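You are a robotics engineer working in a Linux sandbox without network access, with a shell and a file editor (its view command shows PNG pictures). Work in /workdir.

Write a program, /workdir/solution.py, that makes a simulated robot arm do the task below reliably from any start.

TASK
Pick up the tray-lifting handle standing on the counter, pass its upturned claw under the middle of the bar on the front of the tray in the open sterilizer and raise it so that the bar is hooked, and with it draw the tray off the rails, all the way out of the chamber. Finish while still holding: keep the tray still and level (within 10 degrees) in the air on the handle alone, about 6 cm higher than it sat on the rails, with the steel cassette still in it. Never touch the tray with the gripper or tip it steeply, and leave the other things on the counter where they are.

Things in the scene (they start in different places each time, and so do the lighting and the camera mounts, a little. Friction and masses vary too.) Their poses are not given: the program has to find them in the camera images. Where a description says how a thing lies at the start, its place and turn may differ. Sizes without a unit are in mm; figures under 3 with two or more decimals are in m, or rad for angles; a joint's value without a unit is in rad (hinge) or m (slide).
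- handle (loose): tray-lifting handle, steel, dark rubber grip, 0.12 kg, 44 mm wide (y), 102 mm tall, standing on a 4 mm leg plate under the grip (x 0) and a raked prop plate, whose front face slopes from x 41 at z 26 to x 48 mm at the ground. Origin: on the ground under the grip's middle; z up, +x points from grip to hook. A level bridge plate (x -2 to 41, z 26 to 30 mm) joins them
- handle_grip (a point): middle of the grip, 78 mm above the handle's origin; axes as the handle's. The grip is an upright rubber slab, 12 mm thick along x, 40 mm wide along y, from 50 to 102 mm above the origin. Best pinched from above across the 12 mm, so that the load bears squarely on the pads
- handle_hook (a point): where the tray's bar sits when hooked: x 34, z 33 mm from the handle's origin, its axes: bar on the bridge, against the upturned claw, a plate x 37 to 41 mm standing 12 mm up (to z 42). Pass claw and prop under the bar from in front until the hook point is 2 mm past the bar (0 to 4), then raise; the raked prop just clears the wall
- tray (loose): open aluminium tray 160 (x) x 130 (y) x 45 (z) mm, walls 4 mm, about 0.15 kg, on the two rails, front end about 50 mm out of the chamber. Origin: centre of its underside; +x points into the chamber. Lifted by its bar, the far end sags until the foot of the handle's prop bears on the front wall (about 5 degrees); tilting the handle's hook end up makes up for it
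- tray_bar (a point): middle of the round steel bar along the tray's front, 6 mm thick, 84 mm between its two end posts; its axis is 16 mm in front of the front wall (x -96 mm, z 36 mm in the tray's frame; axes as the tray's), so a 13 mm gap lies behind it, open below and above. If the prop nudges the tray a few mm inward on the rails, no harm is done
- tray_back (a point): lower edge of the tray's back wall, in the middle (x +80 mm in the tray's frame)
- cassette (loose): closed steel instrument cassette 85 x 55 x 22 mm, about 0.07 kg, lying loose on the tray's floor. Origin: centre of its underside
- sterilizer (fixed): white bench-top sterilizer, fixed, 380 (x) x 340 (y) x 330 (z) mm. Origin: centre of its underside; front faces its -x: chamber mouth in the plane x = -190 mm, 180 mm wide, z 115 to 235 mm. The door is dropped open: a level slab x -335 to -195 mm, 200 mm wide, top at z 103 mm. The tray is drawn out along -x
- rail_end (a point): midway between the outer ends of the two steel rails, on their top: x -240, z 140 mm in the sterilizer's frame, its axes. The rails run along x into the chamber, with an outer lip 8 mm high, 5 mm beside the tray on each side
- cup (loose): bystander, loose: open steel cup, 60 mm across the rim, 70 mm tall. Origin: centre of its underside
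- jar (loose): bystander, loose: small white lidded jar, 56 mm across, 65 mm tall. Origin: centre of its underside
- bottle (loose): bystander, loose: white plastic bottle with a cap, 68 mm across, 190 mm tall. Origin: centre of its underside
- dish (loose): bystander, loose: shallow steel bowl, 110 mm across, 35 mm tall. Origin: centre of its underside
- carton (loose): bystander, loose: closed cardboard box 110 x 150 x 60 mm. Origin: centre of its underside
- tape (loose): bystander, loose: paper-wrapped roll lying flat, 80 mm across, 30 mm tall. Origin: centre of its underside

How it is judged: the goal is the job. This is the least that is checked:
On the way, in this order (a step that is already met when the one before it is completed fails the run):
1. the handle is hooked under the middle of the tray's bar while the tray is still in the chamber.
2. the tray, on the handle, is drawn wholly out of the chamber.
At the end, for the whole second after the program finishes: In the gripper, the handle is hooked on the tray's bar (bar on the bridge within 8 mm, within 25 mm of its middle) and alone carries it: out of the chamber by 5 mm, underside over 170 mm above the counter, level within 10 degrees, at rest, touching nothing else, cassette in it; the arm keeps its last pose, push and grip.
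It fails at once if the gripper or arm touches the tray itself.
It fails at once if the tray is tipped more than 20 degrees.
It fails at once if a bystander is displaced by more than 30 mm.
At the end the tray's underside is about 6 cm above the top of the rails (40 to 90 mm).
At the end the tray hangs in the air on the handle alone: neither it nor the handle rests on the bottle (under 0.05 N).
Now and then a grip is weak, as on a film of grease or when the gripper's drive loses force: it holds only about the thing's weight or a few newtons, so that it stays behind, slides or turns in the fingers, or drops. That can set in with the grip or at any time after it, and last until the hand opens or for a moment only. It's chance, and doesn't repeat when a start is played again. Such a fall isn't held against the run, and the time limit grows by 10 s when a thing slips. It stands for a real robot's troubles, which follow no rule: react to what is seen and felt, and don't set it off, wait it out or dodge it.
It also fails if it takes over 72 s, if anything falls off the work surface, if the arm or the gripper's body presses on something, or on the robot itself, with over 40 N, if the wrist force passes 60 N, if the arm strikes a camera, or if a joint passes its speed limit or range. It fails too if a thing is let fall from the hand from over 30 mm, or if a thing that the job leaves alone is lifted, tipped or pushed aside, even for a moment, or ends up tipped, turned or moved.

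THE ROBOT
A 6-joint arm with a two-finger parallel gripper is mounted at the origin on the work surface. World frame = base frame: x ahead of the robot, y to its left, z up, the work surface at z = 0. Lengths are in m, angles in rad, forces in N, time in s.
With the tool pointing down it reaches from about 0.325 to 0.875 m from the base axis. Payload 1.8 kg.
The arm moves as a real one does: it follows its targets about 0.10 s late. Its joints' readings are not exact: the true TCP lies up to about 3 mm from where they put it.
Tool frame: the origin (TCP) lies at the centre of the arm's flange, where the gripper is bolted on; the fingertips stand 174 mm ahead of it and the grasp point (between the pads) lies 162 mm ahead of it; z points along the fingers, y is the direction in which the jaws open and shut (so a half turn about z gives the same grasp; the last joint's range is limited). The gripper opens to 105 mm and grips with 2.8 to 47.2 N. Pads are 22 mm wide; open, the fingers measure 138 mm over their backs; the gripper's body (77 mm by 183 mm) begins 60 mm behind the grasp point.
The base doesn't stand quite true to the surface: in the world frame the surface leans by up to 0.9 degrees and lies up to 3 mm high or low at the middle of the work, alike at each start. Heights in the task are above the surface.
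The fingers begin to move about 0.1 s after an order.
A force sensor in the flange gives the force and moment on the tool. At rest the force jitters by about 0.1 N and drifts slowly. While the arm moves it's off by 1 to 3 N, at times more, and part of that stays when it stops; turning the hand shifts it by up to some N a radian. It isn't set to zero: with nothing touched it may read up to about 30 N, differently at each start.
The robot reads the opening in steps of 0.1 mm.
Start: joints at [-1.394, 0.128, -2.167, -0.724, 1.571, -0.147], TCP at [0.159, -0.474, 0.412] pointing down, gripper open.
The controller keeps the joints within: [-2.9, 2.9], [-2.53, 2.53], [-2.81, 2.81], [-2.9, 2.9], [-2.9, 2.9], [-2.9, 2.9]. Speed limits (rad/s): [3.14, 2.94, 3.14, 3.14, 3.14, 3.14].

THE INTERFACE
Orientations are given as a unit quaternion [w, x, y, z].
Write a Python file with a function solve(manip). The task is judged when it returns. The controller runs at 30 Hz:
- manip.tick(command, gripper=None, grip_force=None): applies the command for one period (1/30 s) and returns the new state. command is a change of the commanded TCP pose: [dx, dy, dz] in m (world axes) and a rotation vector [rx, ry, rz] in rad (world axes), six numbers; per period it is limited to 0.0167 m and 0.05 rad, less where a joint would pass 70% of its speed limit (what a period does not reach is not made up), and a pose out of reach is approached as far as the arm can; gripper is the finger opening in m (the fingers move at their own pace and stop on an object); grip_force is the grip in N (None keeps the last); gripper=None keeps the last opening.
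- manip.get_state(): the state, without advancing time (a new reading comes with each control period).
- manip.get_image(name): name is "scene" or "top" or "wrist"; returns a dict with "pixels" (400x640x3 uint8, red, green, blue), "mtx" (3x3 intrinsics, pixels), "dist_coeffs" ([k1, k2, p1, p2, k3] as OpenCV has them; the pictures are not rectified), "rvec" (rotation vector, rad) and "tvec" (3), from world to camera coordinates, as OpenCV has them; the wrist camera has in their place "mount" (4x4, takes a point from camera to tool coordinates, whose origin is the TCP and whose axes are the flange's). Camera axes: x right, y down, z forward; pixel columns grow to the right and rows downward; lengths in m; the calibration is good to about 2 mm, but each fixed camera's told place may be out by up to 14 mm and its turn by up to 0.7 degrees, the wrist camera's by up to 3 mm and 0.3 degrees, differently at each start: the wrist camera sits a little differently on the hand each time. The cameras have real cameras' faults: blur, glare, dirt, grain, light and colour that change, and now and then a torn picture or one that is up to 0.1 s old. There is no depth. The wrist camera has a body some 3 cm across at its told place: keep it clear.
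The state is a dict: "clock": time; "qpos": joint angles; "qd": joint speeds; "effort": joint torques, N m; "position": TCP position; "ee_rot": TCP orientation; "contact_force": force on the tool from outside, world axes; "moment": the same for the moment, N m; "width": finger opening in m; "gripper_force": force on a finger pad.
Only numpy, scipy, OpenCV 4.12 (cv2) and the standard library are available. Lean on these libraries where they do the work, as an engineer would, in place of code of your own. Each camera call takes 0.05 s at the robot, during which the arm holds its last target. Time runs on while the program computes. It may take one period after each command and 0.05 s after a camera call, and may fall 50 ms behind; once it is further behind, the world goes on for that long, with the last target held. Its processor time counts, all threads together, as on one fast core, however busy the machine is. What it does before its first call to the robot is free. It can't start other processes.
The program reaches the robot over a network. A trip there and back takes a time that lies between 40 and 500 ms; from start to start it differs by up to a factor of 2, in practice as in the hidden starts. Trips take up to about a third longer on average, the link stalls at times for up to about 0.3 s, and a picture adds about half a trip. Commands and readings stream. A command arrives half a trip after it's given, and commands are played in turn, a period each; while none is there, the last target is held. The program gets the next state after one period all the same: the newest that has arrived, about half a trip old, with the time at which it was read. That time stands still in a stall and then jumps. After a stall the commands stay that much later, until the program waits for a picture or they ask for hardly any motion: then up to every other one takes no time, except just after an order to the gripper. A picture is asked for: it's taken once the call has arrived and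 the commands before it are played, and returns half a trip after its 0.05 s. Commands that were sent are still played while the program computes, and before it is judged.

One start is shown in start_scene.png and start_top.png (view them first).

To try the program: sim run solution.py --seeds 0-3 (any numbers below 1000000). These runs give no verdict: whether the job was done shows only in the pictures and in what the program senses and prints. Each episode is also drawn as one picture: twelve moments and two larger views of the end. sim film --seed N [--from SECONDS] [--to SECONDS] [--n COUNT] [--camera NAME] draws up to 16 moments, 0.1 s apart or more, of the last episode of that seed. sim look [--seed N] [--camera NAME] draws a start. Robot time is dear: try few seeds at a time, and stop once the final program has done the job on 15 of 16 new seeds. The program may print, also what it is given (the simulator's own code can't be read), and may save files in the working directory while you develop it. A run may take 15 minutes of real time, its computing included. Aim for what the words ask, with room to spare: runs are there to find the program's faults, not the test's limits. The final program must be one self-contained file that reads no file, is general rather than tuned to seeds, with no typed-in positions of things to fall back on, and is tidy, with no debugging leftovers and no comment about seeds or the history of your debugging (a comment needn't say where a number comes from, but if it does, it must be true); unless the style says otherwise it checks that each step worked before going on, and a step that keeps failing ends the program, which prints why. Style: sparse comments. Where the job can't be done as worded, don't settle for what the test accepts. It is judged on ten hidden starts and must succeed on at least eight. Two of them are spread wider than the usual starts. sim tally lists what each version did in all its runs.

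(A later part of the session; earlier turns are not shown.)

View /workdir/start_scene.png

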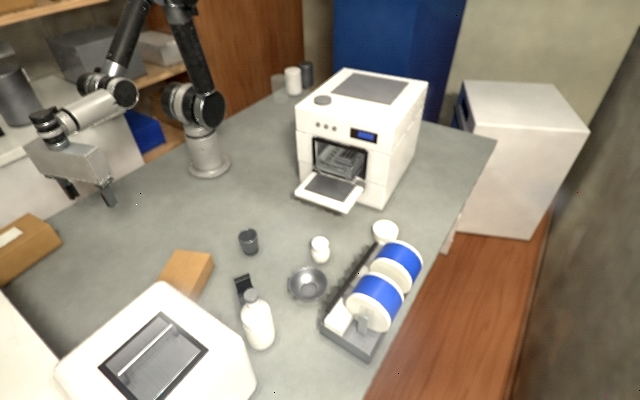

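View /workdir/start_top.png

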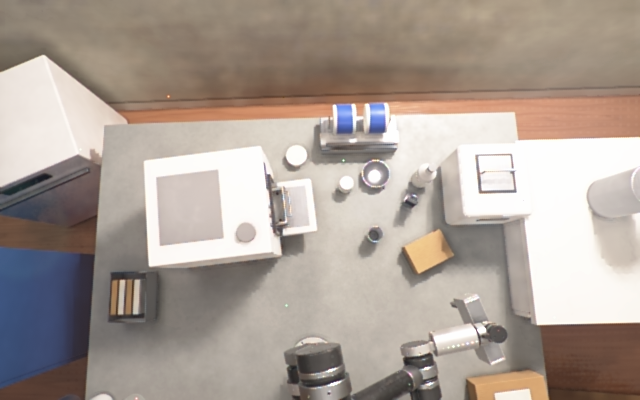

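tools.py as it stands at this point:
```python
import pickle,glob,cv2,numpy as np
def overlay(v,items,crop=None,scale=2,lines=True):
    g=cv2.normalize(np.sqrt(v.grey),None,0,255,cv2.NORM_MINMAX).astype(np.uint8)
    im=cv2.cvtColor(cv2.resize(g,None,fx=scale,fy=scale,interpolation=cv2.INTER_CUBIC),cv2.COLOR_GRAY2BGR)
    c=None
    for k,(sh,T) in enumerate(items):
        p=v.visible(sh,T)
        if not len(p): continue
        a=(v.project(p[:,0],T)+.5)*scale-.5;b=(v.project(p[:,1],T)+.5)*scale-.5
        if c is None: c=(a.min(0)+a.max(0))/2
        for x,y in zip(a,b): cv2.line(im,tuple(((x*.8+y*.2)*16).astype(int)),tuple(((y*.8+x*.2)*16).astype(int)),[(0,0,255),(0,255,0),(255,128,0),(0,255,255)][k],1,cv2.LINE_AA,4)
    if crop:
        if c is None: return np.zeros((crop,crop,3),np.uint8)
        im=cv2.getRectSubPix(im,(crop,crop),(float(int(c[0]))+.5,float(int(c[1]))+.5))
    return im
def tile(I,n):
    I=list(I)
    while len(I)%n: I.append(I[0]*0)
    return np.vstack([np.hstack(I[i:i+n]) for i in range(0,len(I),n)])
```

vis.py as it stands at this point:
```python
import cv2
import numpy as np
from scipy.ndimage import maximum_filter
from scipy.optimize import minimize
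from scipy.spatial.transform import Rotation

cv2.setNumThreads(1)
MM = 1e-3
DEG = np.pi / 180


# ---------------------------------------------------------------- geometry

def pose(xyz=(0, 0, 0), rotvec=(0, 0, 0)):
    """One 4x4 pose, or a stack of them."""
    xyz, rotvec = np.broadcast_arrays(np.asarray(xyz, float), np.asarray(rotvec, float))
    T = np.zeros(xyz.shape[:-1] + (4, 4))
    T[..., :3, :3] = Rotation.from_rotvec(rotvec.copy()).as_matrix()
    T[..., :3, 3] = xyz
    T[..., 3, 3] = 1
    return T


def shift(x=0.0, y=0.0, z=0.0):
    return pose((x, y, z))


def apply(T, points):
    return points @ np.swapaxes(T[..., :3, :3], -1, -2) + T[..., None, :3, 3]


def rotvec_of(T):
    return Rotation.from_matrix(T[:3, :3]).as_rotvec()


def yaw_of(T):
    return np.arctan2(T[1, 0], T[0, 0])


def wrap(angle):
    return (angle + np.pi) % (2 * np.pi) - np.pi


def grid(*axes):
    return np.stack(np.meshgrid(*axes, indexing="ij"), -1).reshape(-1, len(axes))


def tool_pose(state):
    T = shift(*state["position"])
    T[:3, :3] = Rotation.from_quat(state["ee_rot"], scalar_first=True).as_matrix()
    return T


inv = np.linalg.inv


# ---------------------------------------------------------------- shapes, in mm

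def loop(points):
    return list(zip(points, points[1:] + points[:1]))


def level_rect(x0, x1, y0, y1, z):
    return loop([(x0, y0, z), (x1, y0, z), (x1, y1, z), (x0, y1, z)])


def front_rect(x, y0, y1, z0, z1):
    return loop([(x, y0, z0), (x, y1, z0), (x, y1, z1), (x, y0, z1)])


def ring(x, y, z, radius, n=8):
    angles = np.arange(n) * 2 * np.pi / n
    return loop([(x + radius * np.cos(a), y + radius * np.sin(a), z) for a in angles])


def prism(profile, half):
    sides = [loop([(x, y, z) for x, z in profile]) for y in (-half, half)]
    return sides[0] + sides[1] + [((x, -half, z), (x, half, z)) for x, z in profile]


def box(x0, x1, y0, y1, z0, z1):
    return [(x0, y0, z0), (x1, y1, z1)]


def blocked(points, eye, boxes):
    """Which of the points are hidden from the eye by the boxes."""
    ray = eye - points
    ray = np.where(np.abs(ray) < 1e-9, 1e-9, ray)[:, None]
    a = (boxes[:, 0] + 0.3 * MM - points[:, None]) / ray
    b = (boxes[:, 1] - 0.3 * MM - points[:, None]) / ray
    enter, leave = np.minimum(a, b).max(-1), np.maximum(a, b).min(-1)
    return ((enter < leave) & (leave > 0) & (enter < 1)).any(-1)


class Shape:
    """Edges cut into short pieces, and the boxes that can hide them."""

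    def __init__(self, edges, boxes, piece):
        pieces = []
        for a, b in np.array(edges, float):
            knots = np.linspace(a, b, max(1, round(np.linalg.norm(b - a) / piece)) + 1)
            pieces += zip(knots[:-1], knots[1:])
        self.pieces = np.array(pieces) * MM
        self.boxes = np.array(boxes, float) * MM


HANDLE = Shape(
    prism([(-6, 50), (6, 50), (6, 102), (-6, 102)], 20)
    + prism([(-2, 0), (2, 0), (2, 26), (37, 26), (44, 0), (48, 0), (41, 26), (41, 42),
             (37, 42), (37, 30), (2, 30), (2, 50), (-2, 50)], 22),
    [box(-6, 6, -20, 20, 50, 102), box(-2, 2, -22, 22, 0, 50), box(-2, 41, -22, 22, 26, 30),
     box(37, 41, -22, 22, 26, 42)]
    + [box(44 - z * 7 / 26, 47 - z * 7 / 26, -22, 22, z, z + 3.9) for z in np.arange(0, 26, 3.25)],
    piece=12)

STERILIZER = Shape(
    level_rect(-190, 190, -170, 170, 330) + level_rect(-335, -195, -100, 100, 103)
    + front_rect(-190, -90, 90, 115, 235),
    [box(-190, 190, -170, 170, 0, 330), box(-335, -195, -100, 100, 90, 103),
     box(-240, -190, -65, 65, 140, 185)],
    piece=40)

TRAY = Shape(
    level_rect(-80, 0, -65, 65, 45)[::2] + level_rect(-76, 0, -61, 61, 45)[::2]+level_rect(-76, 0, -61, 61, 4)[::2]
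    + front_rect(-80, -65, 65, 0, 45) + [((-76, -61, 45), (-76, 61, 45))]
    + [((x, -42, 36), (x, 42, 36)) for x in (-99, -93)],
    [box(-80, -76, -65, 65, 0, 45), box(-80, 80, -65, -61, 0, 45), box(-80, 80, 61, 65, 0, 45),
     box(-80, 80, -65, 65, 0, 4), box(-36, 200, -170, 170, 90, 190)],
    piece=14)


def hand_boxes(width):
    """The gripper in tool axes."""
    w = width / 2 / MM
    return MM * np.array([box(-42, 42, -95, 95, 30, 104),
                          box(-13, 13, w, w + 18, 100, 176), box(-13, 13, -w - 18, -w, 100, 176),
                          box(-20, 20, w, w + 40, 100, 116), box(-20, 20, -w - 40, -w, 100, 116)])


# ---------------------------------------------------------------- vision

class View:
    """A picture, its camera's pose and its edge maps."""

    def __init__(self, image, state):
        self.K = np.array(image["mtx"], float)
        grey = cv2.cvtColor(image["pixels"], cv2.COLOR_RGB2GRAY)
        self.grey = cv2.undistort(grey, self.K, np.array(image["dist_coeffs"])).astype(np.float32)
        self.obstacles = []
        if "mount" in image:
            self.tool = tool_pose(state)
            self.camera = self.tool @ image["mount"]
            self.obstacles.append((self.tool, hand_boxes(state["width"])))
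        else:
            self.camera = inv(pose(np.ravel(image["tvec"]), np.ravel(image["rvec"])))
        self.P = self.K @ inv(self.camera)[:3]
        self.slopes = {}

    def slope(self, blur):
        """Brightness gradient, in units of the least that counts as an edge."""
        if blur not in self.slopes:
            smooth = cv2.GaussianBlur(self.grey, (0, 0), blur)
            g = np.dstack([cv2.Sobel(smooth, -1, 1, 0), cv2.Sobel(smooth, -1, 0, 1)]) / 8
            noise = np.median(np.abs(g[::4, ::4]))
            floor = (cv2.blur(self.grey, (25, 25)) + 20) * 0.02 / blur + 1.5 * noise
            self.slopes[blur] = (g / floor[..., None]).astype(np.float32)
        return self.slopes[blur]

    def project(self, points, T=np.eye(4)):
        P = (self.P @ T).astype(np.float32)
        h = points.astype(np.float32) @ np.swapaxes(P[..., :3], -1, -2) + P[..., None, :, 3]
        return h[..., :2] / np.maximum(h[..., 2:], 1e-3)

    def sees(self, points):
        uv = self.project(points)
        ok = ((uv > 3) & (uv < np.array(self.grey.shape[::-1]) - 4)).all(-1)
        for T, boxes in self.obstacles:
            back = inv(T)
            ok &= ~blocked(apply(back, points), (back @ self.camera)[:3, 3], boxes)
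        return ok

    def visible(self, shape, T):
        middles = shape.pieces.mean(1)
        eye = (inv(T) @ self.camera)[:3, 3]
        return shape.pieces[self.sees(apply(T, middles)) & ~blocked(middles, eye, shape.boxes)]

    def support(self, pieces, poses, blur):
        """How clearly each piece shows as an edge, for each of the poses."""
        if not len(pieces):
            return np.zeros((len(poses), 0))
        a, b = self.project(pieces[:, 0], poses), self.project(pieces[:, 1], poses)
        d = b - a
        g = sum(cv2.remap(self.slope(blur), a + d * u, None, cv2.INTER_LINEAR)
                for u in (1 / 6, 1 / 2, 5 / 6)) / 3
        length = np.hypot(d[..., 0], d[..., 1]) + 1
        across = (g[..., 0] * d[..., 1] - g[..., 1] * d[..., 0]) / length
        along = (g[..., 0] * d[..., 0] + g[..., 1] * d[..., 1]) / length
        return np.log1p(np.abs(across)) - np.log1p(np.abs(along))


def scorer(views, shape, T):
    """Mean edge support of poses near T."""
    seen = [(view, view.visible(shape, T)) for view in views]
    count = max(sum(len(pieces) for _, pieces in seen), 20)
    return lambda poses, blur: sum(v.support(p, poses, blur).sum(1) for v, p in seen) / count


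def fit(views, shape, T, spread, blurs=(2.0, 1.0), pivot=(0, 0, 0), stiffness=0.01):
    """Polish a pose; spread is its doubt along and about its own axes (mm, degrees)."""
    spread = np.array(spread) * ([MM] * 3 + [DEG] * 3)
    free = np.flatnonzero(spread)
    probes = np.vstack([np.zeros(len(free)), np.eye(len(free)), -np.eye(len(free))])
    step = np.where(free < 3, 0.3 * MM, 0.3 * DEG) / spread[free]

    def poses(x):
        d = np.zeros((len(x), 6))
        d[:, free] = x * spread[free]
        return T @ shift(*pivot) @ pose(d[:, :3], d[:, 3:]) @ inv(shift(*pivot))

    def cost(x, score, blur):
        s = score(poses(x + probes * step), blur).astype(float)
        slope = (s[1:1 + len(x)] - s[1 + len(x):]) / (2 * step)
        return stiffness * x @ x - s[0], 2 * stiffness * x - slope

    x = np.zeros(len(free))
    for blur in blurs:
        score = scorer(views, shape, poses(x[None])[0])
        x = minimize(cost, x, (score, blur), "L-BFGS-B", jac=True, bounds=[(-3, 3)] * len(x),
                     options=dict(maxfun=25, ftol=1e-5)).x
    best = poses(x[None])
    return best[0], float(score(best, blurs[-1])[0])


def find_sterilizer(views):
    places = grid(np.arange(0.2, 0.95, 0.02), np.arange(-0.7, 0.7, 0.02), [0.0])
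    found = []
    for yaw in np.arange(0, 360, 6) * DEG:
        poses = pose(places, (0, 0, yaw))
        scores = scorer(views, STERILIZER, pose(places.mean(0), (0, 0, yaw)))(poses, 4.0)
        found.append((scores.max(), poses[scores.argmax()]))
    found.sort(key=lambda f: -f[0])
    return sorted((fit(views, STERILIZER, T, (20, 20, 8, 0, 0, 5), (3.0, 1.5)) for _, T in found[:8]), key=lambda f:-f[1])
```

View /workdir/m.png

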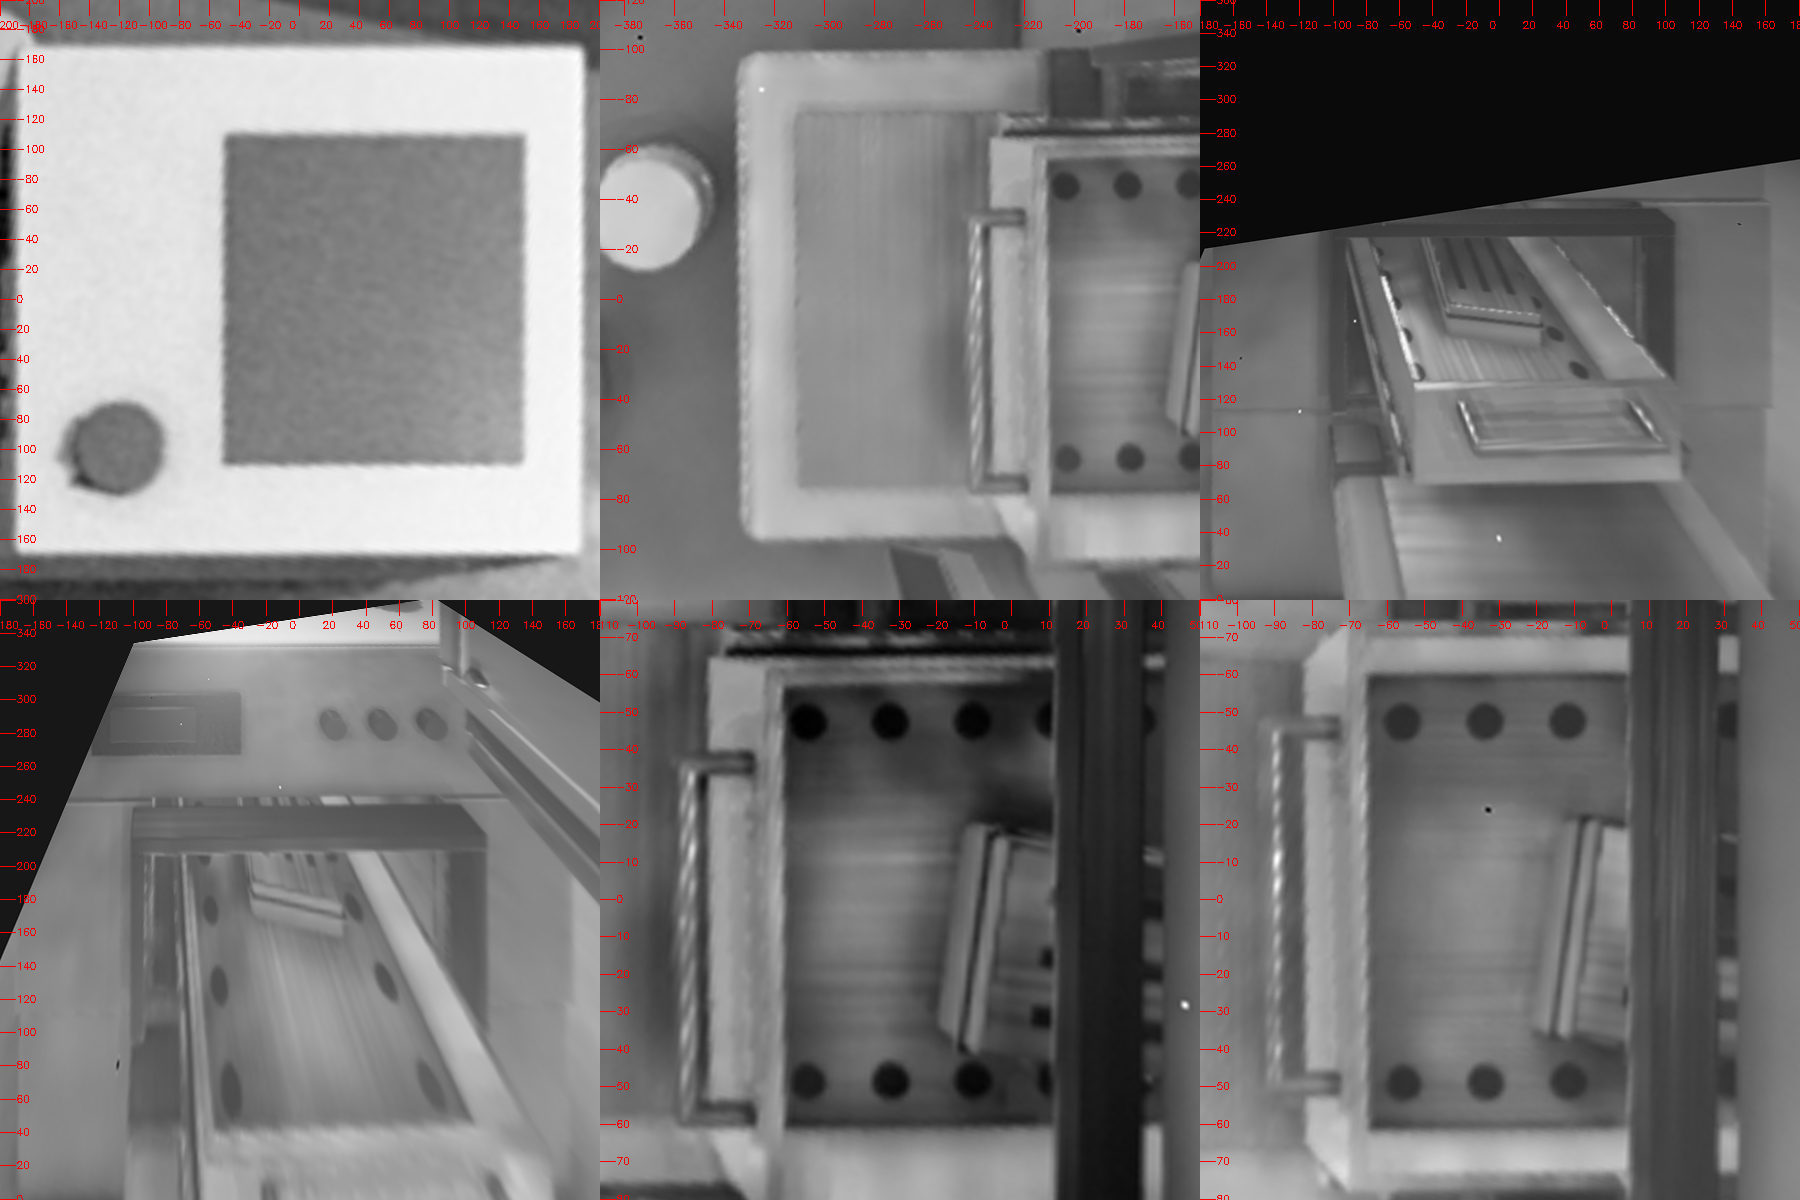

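```bash
cd /workdir; python3 - <<'E'
s=open('vis.py').read()
a=s.index('STERILIZER = Shape(');b=s.index('def hand_boxes')
s=s[:a]+'''STERILIZER = Shape(
    level_rect(-190, 190, -170, 170, 330) + level_rect(-50, 150, -110, 110, 330)
    + ring(-120, 100, 332, 30, 6)
    + level_rect(-335, -195, -100, 100, 103) + level_rect(-315, -215, -75, 75, 103),
    [box(-190, 190, -170, 170, 0, 330), box(-335, -195, -100, 100, 90, 103),
     box(-245, -190, -72, 72, 135, 185)],
    piece=30)

TRAY = Shape(
    [((-80, y, z), (0, y, z)) for y, z in ((-65, 45), (65, 45))]
    + [((-76, y, z), (0, y, z)) for y in (-61, 61) for z in (4, 45)]
    + front_rect(-80, -65, 65, 0, 45) + [((-76, -61, z), (-76, 61, z)) for z in (4, 45)]
    + [((x, -42, 36), (x, 42, 36)) for x in (-99, -93)]
    + [((-96, y, 36), (-80, y, 36)) for y in (-45, -39, 39, 45)]
    + [e for x in range(-55, 56, 22) for y in (-48, 48) for e in ring(x, y, 4, 5.3)],
    [box(-80, -76, -65, 65, 0, 45), box(-80, 80, -65, -61, 0, 45), box(-80, 80, 61, 65, 0, 45),
     box(-80, 80, -65, 65, 0, 4)],
    piece=14)
CHAMBER_WALLS = MM * np.array([box(-196, 190, -170, 170, 235, 330), box(-196, 190, 90, 170, 0, 330),
                               box(-196, 190, -170, -90, 0, 330)])


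'''+s[b:]
a=s.index('def find_sterilizer')
s=s[:a]+'''def best_of(views, shape, T, offsets, yaws, blur, count):
    """The best few poses on a grid of shifts and turns about T."""
    found = []
    for yaw in yaws:
        turn = pose(rotvec=(0, 0, yaw))
        poses = T @ pose(offsets) @ turn
        scores = scorer(views, shape, T @ turn)(poses, blur)
        found.append((scores.max(), poses[scores.argmax()]))
    return sorted(found, key=lambda f: -f[0])[:count]


def span(reach, step):
    return np.arange(-reach, reach + step / 2, step)


def best_fit(views, shape, starts, spread, blurs, **options):
    return max((fit(views, shape, T, spread, blurs, **options) for T in starts), key=lambda f: f[1])


def find_sterilizer(view):
    offsets = grid(span(0.36, 0.02), span(0.7, 0.02), [0])
    found = best_of([view], STERILIZER, shift(0.58), offsets, np.arange(0, 360, 6) * DEG, 4.0, 8)
    return best_fit([view], STERILIZER, [T for _, T in found], (20, 20, 5, 0, 0, 5), (3.0, 1.5))


def find_tray(views, sterilizer):
    offsets = grid(span(0.048, 0.004), span(0.048, 0.004), [0])
    door = shift(-0.27)
    found = best_of(views, STERILIZER, sterilizer, offsets, span(3, 1) * DEG, 2.5, 3)
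    sterilizer, s = best_fit(views, STERILIZER, [T for _, T in found], (8, 8, 4, 0, 0, 2), (2.0, 1.2),pivot=(-0.27,0,0.1))
    print('  ster',s)
    for view in views:
        view.obstacles.append((sterilizer, CHAMBER_WALLS))
    offsets = grid(span(0.026, 0.002), span(0.01, 0.002), span(0.003, 0.003))
    found = best_of(views, TRAY, sterilizer @ shift(-0.16, 0, 0.14), offsets, span(4, 2) * DEG, 1.5, 3)
    tray, score = best_fit(views, TRAY, [T for _, T in found], (5, 5, 4, 0.5, 0.5, 2), (1.5, 1.0),pivot=(-0.07,0,0.02))
    return sterilizer, tray, score


def darkness(view, points):
    """0 where the picture is as bright as its surroundings, towards 1 where it is black."""
    if view.dark is None:
        grey = cv2.GaussianBlur(view.grey, (0, 0), 1.2)
        around = cv2.medianBlur(grey.astype(np.uint8), 61)
        view.dark = np.clip(1 - (grey + 3) / (around + 3.0), 0, 1).astype(np.float32)
    uv = view.project(points.reshape(-1, 3)).reshape(points.shape[:-1] + (2,))
    return cv2.remap(view.dark, uv, None, cv2.INTER_LINEAR)


def find_handle(views):
    xs, ys = np.arange(0.25, 0.9, 0.005), np.arange(-0.7, 0.3, 0.005)
    places = grid(xs, ys, [0])
    total, count = 0, 0
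    for view in views:
        seen = view.sees(places + (0, 0, 0.078)).reshape(len(xs), -1)
        column = places.reshape(len(xs), -1, 3)
        total += seen * sum(darkness(view, column + (0, 0, z)) for z in (0.062, 0.076, 0.09)) / 3
        count += seen
    dark = total / (count + 0.5)
    peaks = np.flatnonzero((dark == maximum_filter(dark, 7)) & (dark > 0.1))
    peaks = peaks[np.argsort(-dark.flat[peaks])][:10]
    offsets = grid(span(0.012, 0.004), span(0.012, 0.004), [0])
    found = []
    for k in peaks:
        found += [(s * dark.flat[k] ** 0.5, T) for s, T in
                  best_of(views, HANDLE, shift(*places[k]), offsets, np.arange(0, 360, 15) * DEG, 1.5, 3)]
    found.sort(key=lambda f: -f[0])
    print('  ',[(round(float(dark.flat[k]),2),places[k][:2].round(2).tolist()) for k in peaks[:5]])
    r=[fit(views, HANDLE, T, (5, 5, 3, 0, 0, 10), (1.5, 1.0)) for _,T in found[:6]]
    for (s0,_),(T,s) in zip(found,r): print('     ',round(s0,2),T[:3,3],round(yaw_of(T)/DEG),round(s,2))
    return max(r,key=lambda f:f[1])
'''
s=s.replace("self.slopes = {}","self.slopes = {}\n        self.dark = None")
open('vis.py','w').write(s)
E
cat > t1.py <<'E'
from vis import *; from tools import *; import time
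np.set_printoptions(precision=4,suppress=True)
I=[];J=[];S=[]
for f in sorted(glob.glob('d/s_*')):
    o=pickle.load(open(f,'rb'))[1]; V=[View(x[1],x[2]) for x in o]
    t=time.time(); T,s=find_sterilizer(V[1]); print(time.time()-t,T[:3,3],round(yaw_of(T)/DEG),round(s,2))
    t=time.time();T2,c,s=find_tray(V[4:],T);print(time.time()-t,T2[:3,3],yaw_of(T2)/DEG,'tray',(inv(T2)@c)[:3,3],rotvec_of(inv(T2)@c)/DEG,s)
    t=time.time();H,s=find_handle(V[3:6]);print(time.time()-t)
    I+=[overlay(V[5],[(TRAY,c),(STERILIZER,T2)],500,2),overlay(V[6],[(TRAY,c)],500,3),overlay(V[4],[(HANDLE,H)],500,5),overlay(V[5],[(HANDLE,H)],500,5)]
    S.append((T,T2,c))
pickle.dump(S,open('d/S.pk','wb'))
cv2.imwrite('m.png',tile(I,4))
for i in range(16):
    im=dict(o[1][1]);im['pixels']=cv2.imread(f'd/top_{i}.png')[...,::-1].copy()
    T,s=find_sterilizer(View(im,None));print(i,T[:3,3],round(yaw_of(T)/DEG),round(s,2))
E
python3 t1.py
```

View /workdir/m.png

```text
1.174086332321167 [ 0.5652  0.3806 -0.0018] 87 1.34
  ster 0.6641709804534912
0.3003716468811035 [ 0.5585  0.3763 -0.0055] 87.12892624357058 tray [-0.1605  0.0023  0.1428] [ 0.1497 -0.1016 -0.3566] 0.9896439909934998
   [(0.44, [0.73, 0.02]), (0.28, [0.77, -0.22]), (0.28, [0.5, -0.41]), (0.27, [0.5, -0.39]), (0.25, [0.62, -0.3])]
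      0.4 [0.7164 0.0319 0.0002] -119 0.6
      0.39 [ 0.7168  0.033  -0.0015] 64 0.62
      0.37 [ 0.7169  0.0344 -0.001 ] 76 0.59
      0.16 [ 0.6221 -0.2927  0.0004] -115 0.3
      0.14 [ 0.4531 -0.2564  0.    ] 111 0.28
      0.14 [ 0.6235 -0.2885  0.0005] -113 0.28
0.5983138084411621
0.9838144779205322 [ 0.6155  0.3045 -0.0024] 87 1.16
  ster 0.7686280012130737
0.29679250717163086 [ 0.6243  0.3132 -0.0043] 85.94620876357904 tray [-0.1629  0.0036  0.1417] [-0.0088  0.0454 -0.6349] 0.915569543838501
   [(0.37, [0.41, -0.19]), (0.34, [0.61, -0.28]), (0.33, [0.45, -0.23]), (0.32, [0.67, -0.22]), (0.29, [0.71, 0.04])]
      0.33 [0.6965 0.1996 0.    ] 90 0.66
      0.31 [ 0.6878  0.2009 -0.0005] 8 0.48
      0.25 [0.6938 0.1867 0.0001] -6 0.52
      0.24 [ 0.7022  0.1268 -0.001 ] 77 0.67
      0.24 [ 0.6179 -0.2968  0.0019] -118 0.38
      0.21 [0.7024 0.1258 0.0004] 66 0.51
0.5492339134216309
0.996098518371582 [ 0.6346  0.2541 -0.0002] 78 1.54
  ster 0.9207137227058411
0.2908968925476074 [ 0.6223  0.2512 -0.0023] 78.0683620092428 tray [-0.1639 -0.0016  0.1367] [-0.01    0.0774 -0.8005] 0.7453330755233765
   [(0.29, [0.47, -0.31]), (0.27, [0.48, 0.21]), (0.27, [0.59, -0.09]), (0.24, [0.62, -0.45]), (0.22, [0.65, -0.55])]
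      0.32 [0.4702 0.2179 0.0004] 94 0.6
      0.22 [ 0.4566 -0.2984 -0.003 ] 18 0.55
      0.2 [0.4937 0.2135 0.0005] 96 0.5
      0.17 [ 0.4715  0.2161 -0.0004] 75 0.38
      0.15 [ 0.4768 -0.3117 -0.0002] 102 0.27
      0.14 [ 0.4603 -0.2973 -0.0029] 17 0.6
0.5790896415710449
0.9863286018371582 [ 0.5083  0.3874 -0.0035] 96 1.21
  ster 1.0075229406356812
0.3036768436431885 [ 0.5265  0.3756 -0.0077] 94.6882711355337 tray [-0.1629  0.0008  0.1436] [0.121  0.4684 0.5045] 0.8024623394012451
   [(0.36, [0.53, -0.03]), (0.29, [0.77, -0.23]), (0.26, [0.78, -0.02]), (0.26, [0.47, -0.43]), (0.26, [0.46, -0.48])]
      0.28 [ 0.4308  0.2224 -0.0002] -176 0.97
      0.26 [ 0.4307  0.2244 -0.0013] -175 0.7
      0.25 [ 0.5355 -0.0209  0.0009] 160 0.53
      0.19 [ 0.542  -0.0303  0.0003] 152 0.32
      0.15 [ 0.6871 -0.4615  0.0009] -86 0.38
      0.14 [ 0.5328 -0.0285 -0.0012] 173 0.31
0.590282678604126
0 [0.5526 0.4114 0.0026] 87 1.31
1 [0.5074 0.3865 0.0001] 96 0.96
2 [ 0.6247  0.2704 -0.0036] 76 1.49
3 [ 0.6344  0.3088 -0.0032] 85 1.16
4 [ 0.5848  0.3643 -0.0075] 94 1.4
5 [ 0.542   0.3767 -0.    ] 78 1.16
6 [0.5687 0.4704 0.0005] 77 1.49
7 [ 0.6403  0.2902 -0.0001] 76 1.48
8 [0.5312 0.3254 0.0015] 89 1.44
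9 [ 0.5482  0.4377 -0.0031] 92 0.74
10 [ 0.6689  0.3106 -0.0003] 74 1.41
11 [ 0.5022  0.4583 -0.0047] 73 1.19
12 [0.5814 0.4078 0.0055] 76 1.56
13 [ 0.4969  0.3866 -0.0029] 91 1.17
14 [0.534  0.3312 0.0014] 92 1.13
15 [ 0.5583  0.3358 -0.0031] 72 1.6
```

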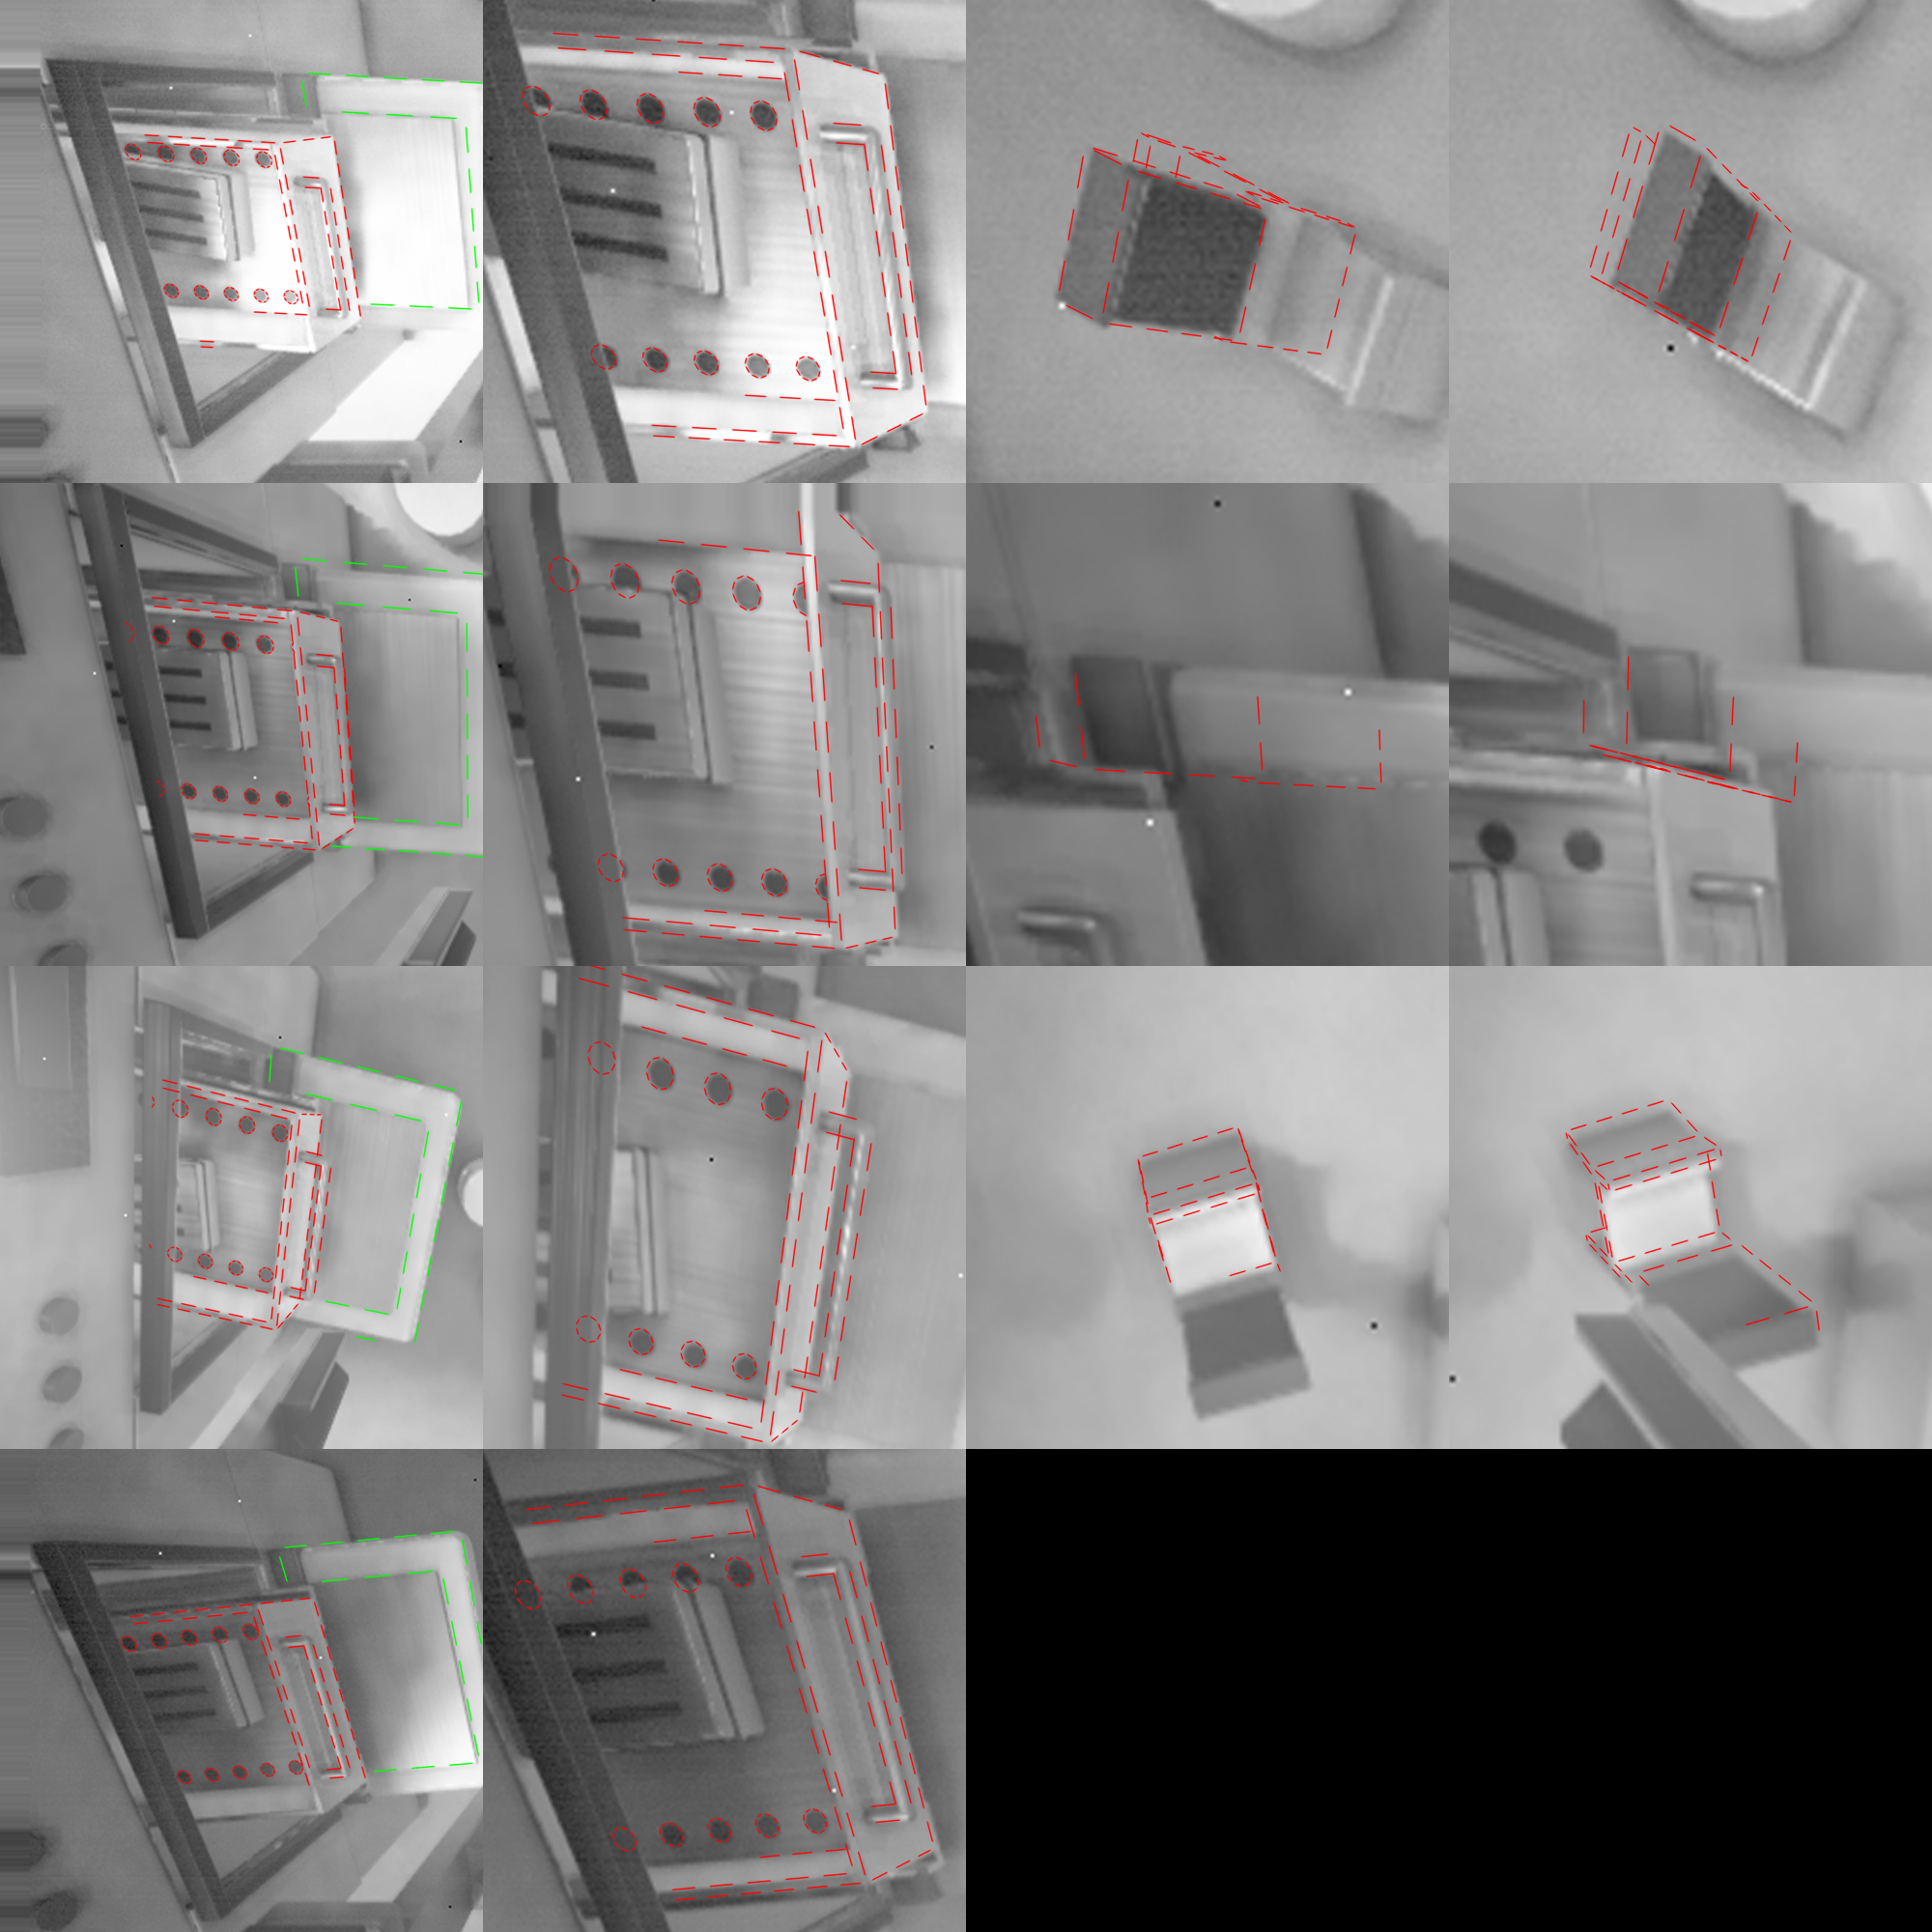

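```bash
cd /workdir; python3 - <<'E'
import pickle,glob,numpy as np
from scipy.spatial.transform import Rotation as R
np.set_printoptions(precision=3,suppress=True,linewidth=150)
for f in sorted(glob.glob('d/s_*'))[:2]:
    l=pickle.load(open(f,'rb'))[0]
    q=np.array([s['qpos'] for s in l]);p=np.array([s['position'] for s in l])
    r=p[:,0]*np.cos(q[:,0])+p[:,1]*np.sin(q[:,0]); d=-p[:,0]*np.sin(q[:,0])+p[:,1]*np.cos(q[:,0])
    a=q[:,1];b=q[:,1]-q[:,2]
    A=np.c_[np.sin(a),np.sin(b),np.ones(len(a))];x=np.linalg.lstsq(A,r)[0];print(x,np.std(A@x-r),d.mean())
    A=np.c_[np.cos(a),np.cos(b),np.ones(len(a))];x=np.linalg.lstsq(A,p[:,2])[0];print(x,np.std(A@x-p[:,2]))
    for s in l[::8]:
        Q=R.from_quat(s['ee_rot'],scalar_first=True).inv();print(round(s['clock'],2),Q.apply(s['contact_force']),Q.apply(s['moment']),np.abs(s['qd']).max().round(3))
E
for s in $(seq 16 63); do f=$(sim look --seed $s --camera top | awk '{print $2}'); mv $f d/top_$s.png; done; python3 -c "
import cv2,numpy as np
I=[cv2.resize(cv2.imread(f'd/top_{i}.png')[130:280,250:470],None,fx=1.5,fy=1.5,interpolation=cv2.INTER_CUBIC) for i in range(16,64)]
for k,i in enumerate(I): cv2.putText(i,str(k+16),(3,220),0,.6,(0,0,255),2)
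cv2.imwrite('m.png',np.vstack([np.hstack(I[i:i+6]) for i in range(0,48,6)]))"
```

View /workdir/m.png

```text
[0.393 0.322 0.204] 0.0001573173725318082 0.07312330331022049
[0.402 0.323 0.228] 0.0007695391073702937
0.46 [ -9.491 -10.164  20.798] [ 0.148 -0.384 -0.114] 0.002
0.72 [-9.704 -9.371 21.352] [ 0.109 -0.394 -0.117] 0.056
0.99 [-9.715 -9.451 21.621] [ 0.104 -0.384 -0.116] 0.443
1.26 [-8.76  -9.446 20.862] [ 0.129 -0.348 -0.103] 0.703
1.52 [-7.535 -9.71  20.603] [ 0.155 -0.272 -0.089] 0.61
1.79 [-6.157 -9.592 21.482] [ 0.151 -0.217 -0.081] 0.308
2.06 [-5.344 -9.104 21.225] [ 0.126 -0.225 -0.074] 0.028
2.33 [-5.64  -8.575 21.56 ] [ 0.113 -0.249 -0.077] 0.002
2.59 [-5.405 -8.842 21.294] [ 0.113 -0.234 -0.068] 0.009
3.02 [-5.626 -7.415 20.711] [ 0.084 -0.246 -0.067] 0.064
3.28 [-5.197 -7.366 21.284] [ 0.052 -0.257 -0.073] 0.549
3.55 [-3.627 -7.463 21.738] [ 0.125 -0.172 -0.065] 0.496
3.82 [-3.571 -7.649 21.046] [ 0.084 -0.164 -0.06 ] 0.023
4.08 [-4.657 -7.2   21.127] [ 0.066 -0.204 -0.057] 0.003
4.35 [-4.476 -7.166 20.836] [ 0.065 -0.192 -0.064] 0.004
4.78 [-4.497 -6.027 21.853] [-0.023 -0.188 -0.07 ] 0.102
5.05 [-4.086 -6.481 21.436] [ 0.037 -0.166 -0.058] 0.493
5.32 [-4.172 -8.177 21.896] [ 0.152 -0.201 -0.05 ] 0.259
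5.58 [-3.955 -7.107 21.017] [ 0.065 -0.183 -0.05 ] 0.016
5.85 [-3.925 -7.23  21.055] [ 0.072 -0.179 -0.049] 0.005
6.28 [-3.848 -7.403 20.978] [ 0.064 -0.18  -0.056] 0.003
6.54 [-3.664 -6.794 20.868] [ 0.057 -0.133 -0.057] 0.403
6.81 [-3.695 -6.927 21.261] [ 0.092 -0.195 -0.054] 0.492
7.08 [-4.    -7.591 20.93 ] [ 0.088 -0.195 -0.052] 0.029
7.34 [-3.797 -7.514 21.085] [ 0.083 -0.175 -0.057] 0.001
7.61 [-3.757 -7.735 20.981] [ 0.082 -0.174 -0.06 ] 0.003
[0.393 0.322 0.204] 0.00015730952808256057 0.07312318824085164
[0.402 0.323 0.228] 0.0007694981065131211
0.46 [ 1.649 -5.642 -0.631] [ 0.073  0.029 -0.045] 0.003
0.72 [ 1.927 -5.281 -0.101] [ 0.036  0.022 -0.045] 0.067
0.99 [ 2.444 -4.585  0.33 ] [ 0.023  0.029 -0.037] 0.449
1.26 [ 3.519 -3.23  -0.076] [ 0.042  0.023 -0.039] 0.703
1.52 [ 3.596 -1.486  0.123] [ 0.066  0.058 -0.038] 0.607
1.79 [ 4.998 -1.437 -0.534] [ 0.066  0.086 -0.023] 0.307
2.06 [ 3.767 -1.546 -0.008] [ 0.049  0.068 -0.013] 0.029
2.33 [ 3.287 -1.218 -0.016] [ 0.025  0.051 -0.021] 0.003
2.59 [ 3.519 -1.231  0.018] [ 0.034  0.048 -0.017] 0.009
3.02 [ 3.434 -0.181  0.177] [-0.013  0.03  -0.012] 0.072
3.28 [ 4.238 -0.093 -0.143] [-0.021  0.028 -0.013] 0.548
3.55 [ 3.027 -1.951 -0.719] [ 0.062  0.089 -0.014] 0.492
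3.82 [ 3.966 -0.187 -0.457] [ 0.048  0.084 -0.003] 0.026
4.08 [ 3.02  -0.064 -0.028] [ 0.016  0.047 -0.008] 0.002
4.35 [ 2.727 -0.135  0.057] [ 0.02   0.05  -0.006] 0.001
4.78 [3.051 1.178 0.696] [-0.074  0.065 -0.003] 0.102
5.04 [4.133 0.474 0.183] [-0.013  0.072 -0.005] 0.492
5.31 [ 4.025 -0.417 -0.144] [0.096 0.041 0.   ] 0.262
5.58 [ 3.861  0.288 -0.33 ] [ 0.008  0.059 -0.012] 0.017
5.84 [ 4.151  0.504 -0.387] [ 0.011  0.063 -0.005] 0.003
6.28 [ 3.981  0.305 -0.264] [ 0.007  0.063 -0.007] 0.003
6.54 [ 4.22   0.326 -0.225] [-0.013  0.1   -0.007] 0.401
6.81 [ 3.814 -0.401 -0.316] [ 0.027  0.029 -0.008] 0.494
7.08 [ 3.65   0.402 -0.463] [ 0.019  0.041 -0.005] 0.028
7.32 [ 3.926  0.255 -0.157] [ 0.008  0.058 -0.   ] 0.005
7.61 [ 4.128  0.383 -0.258] [0.005 0.058 0.   ] 0.003
```

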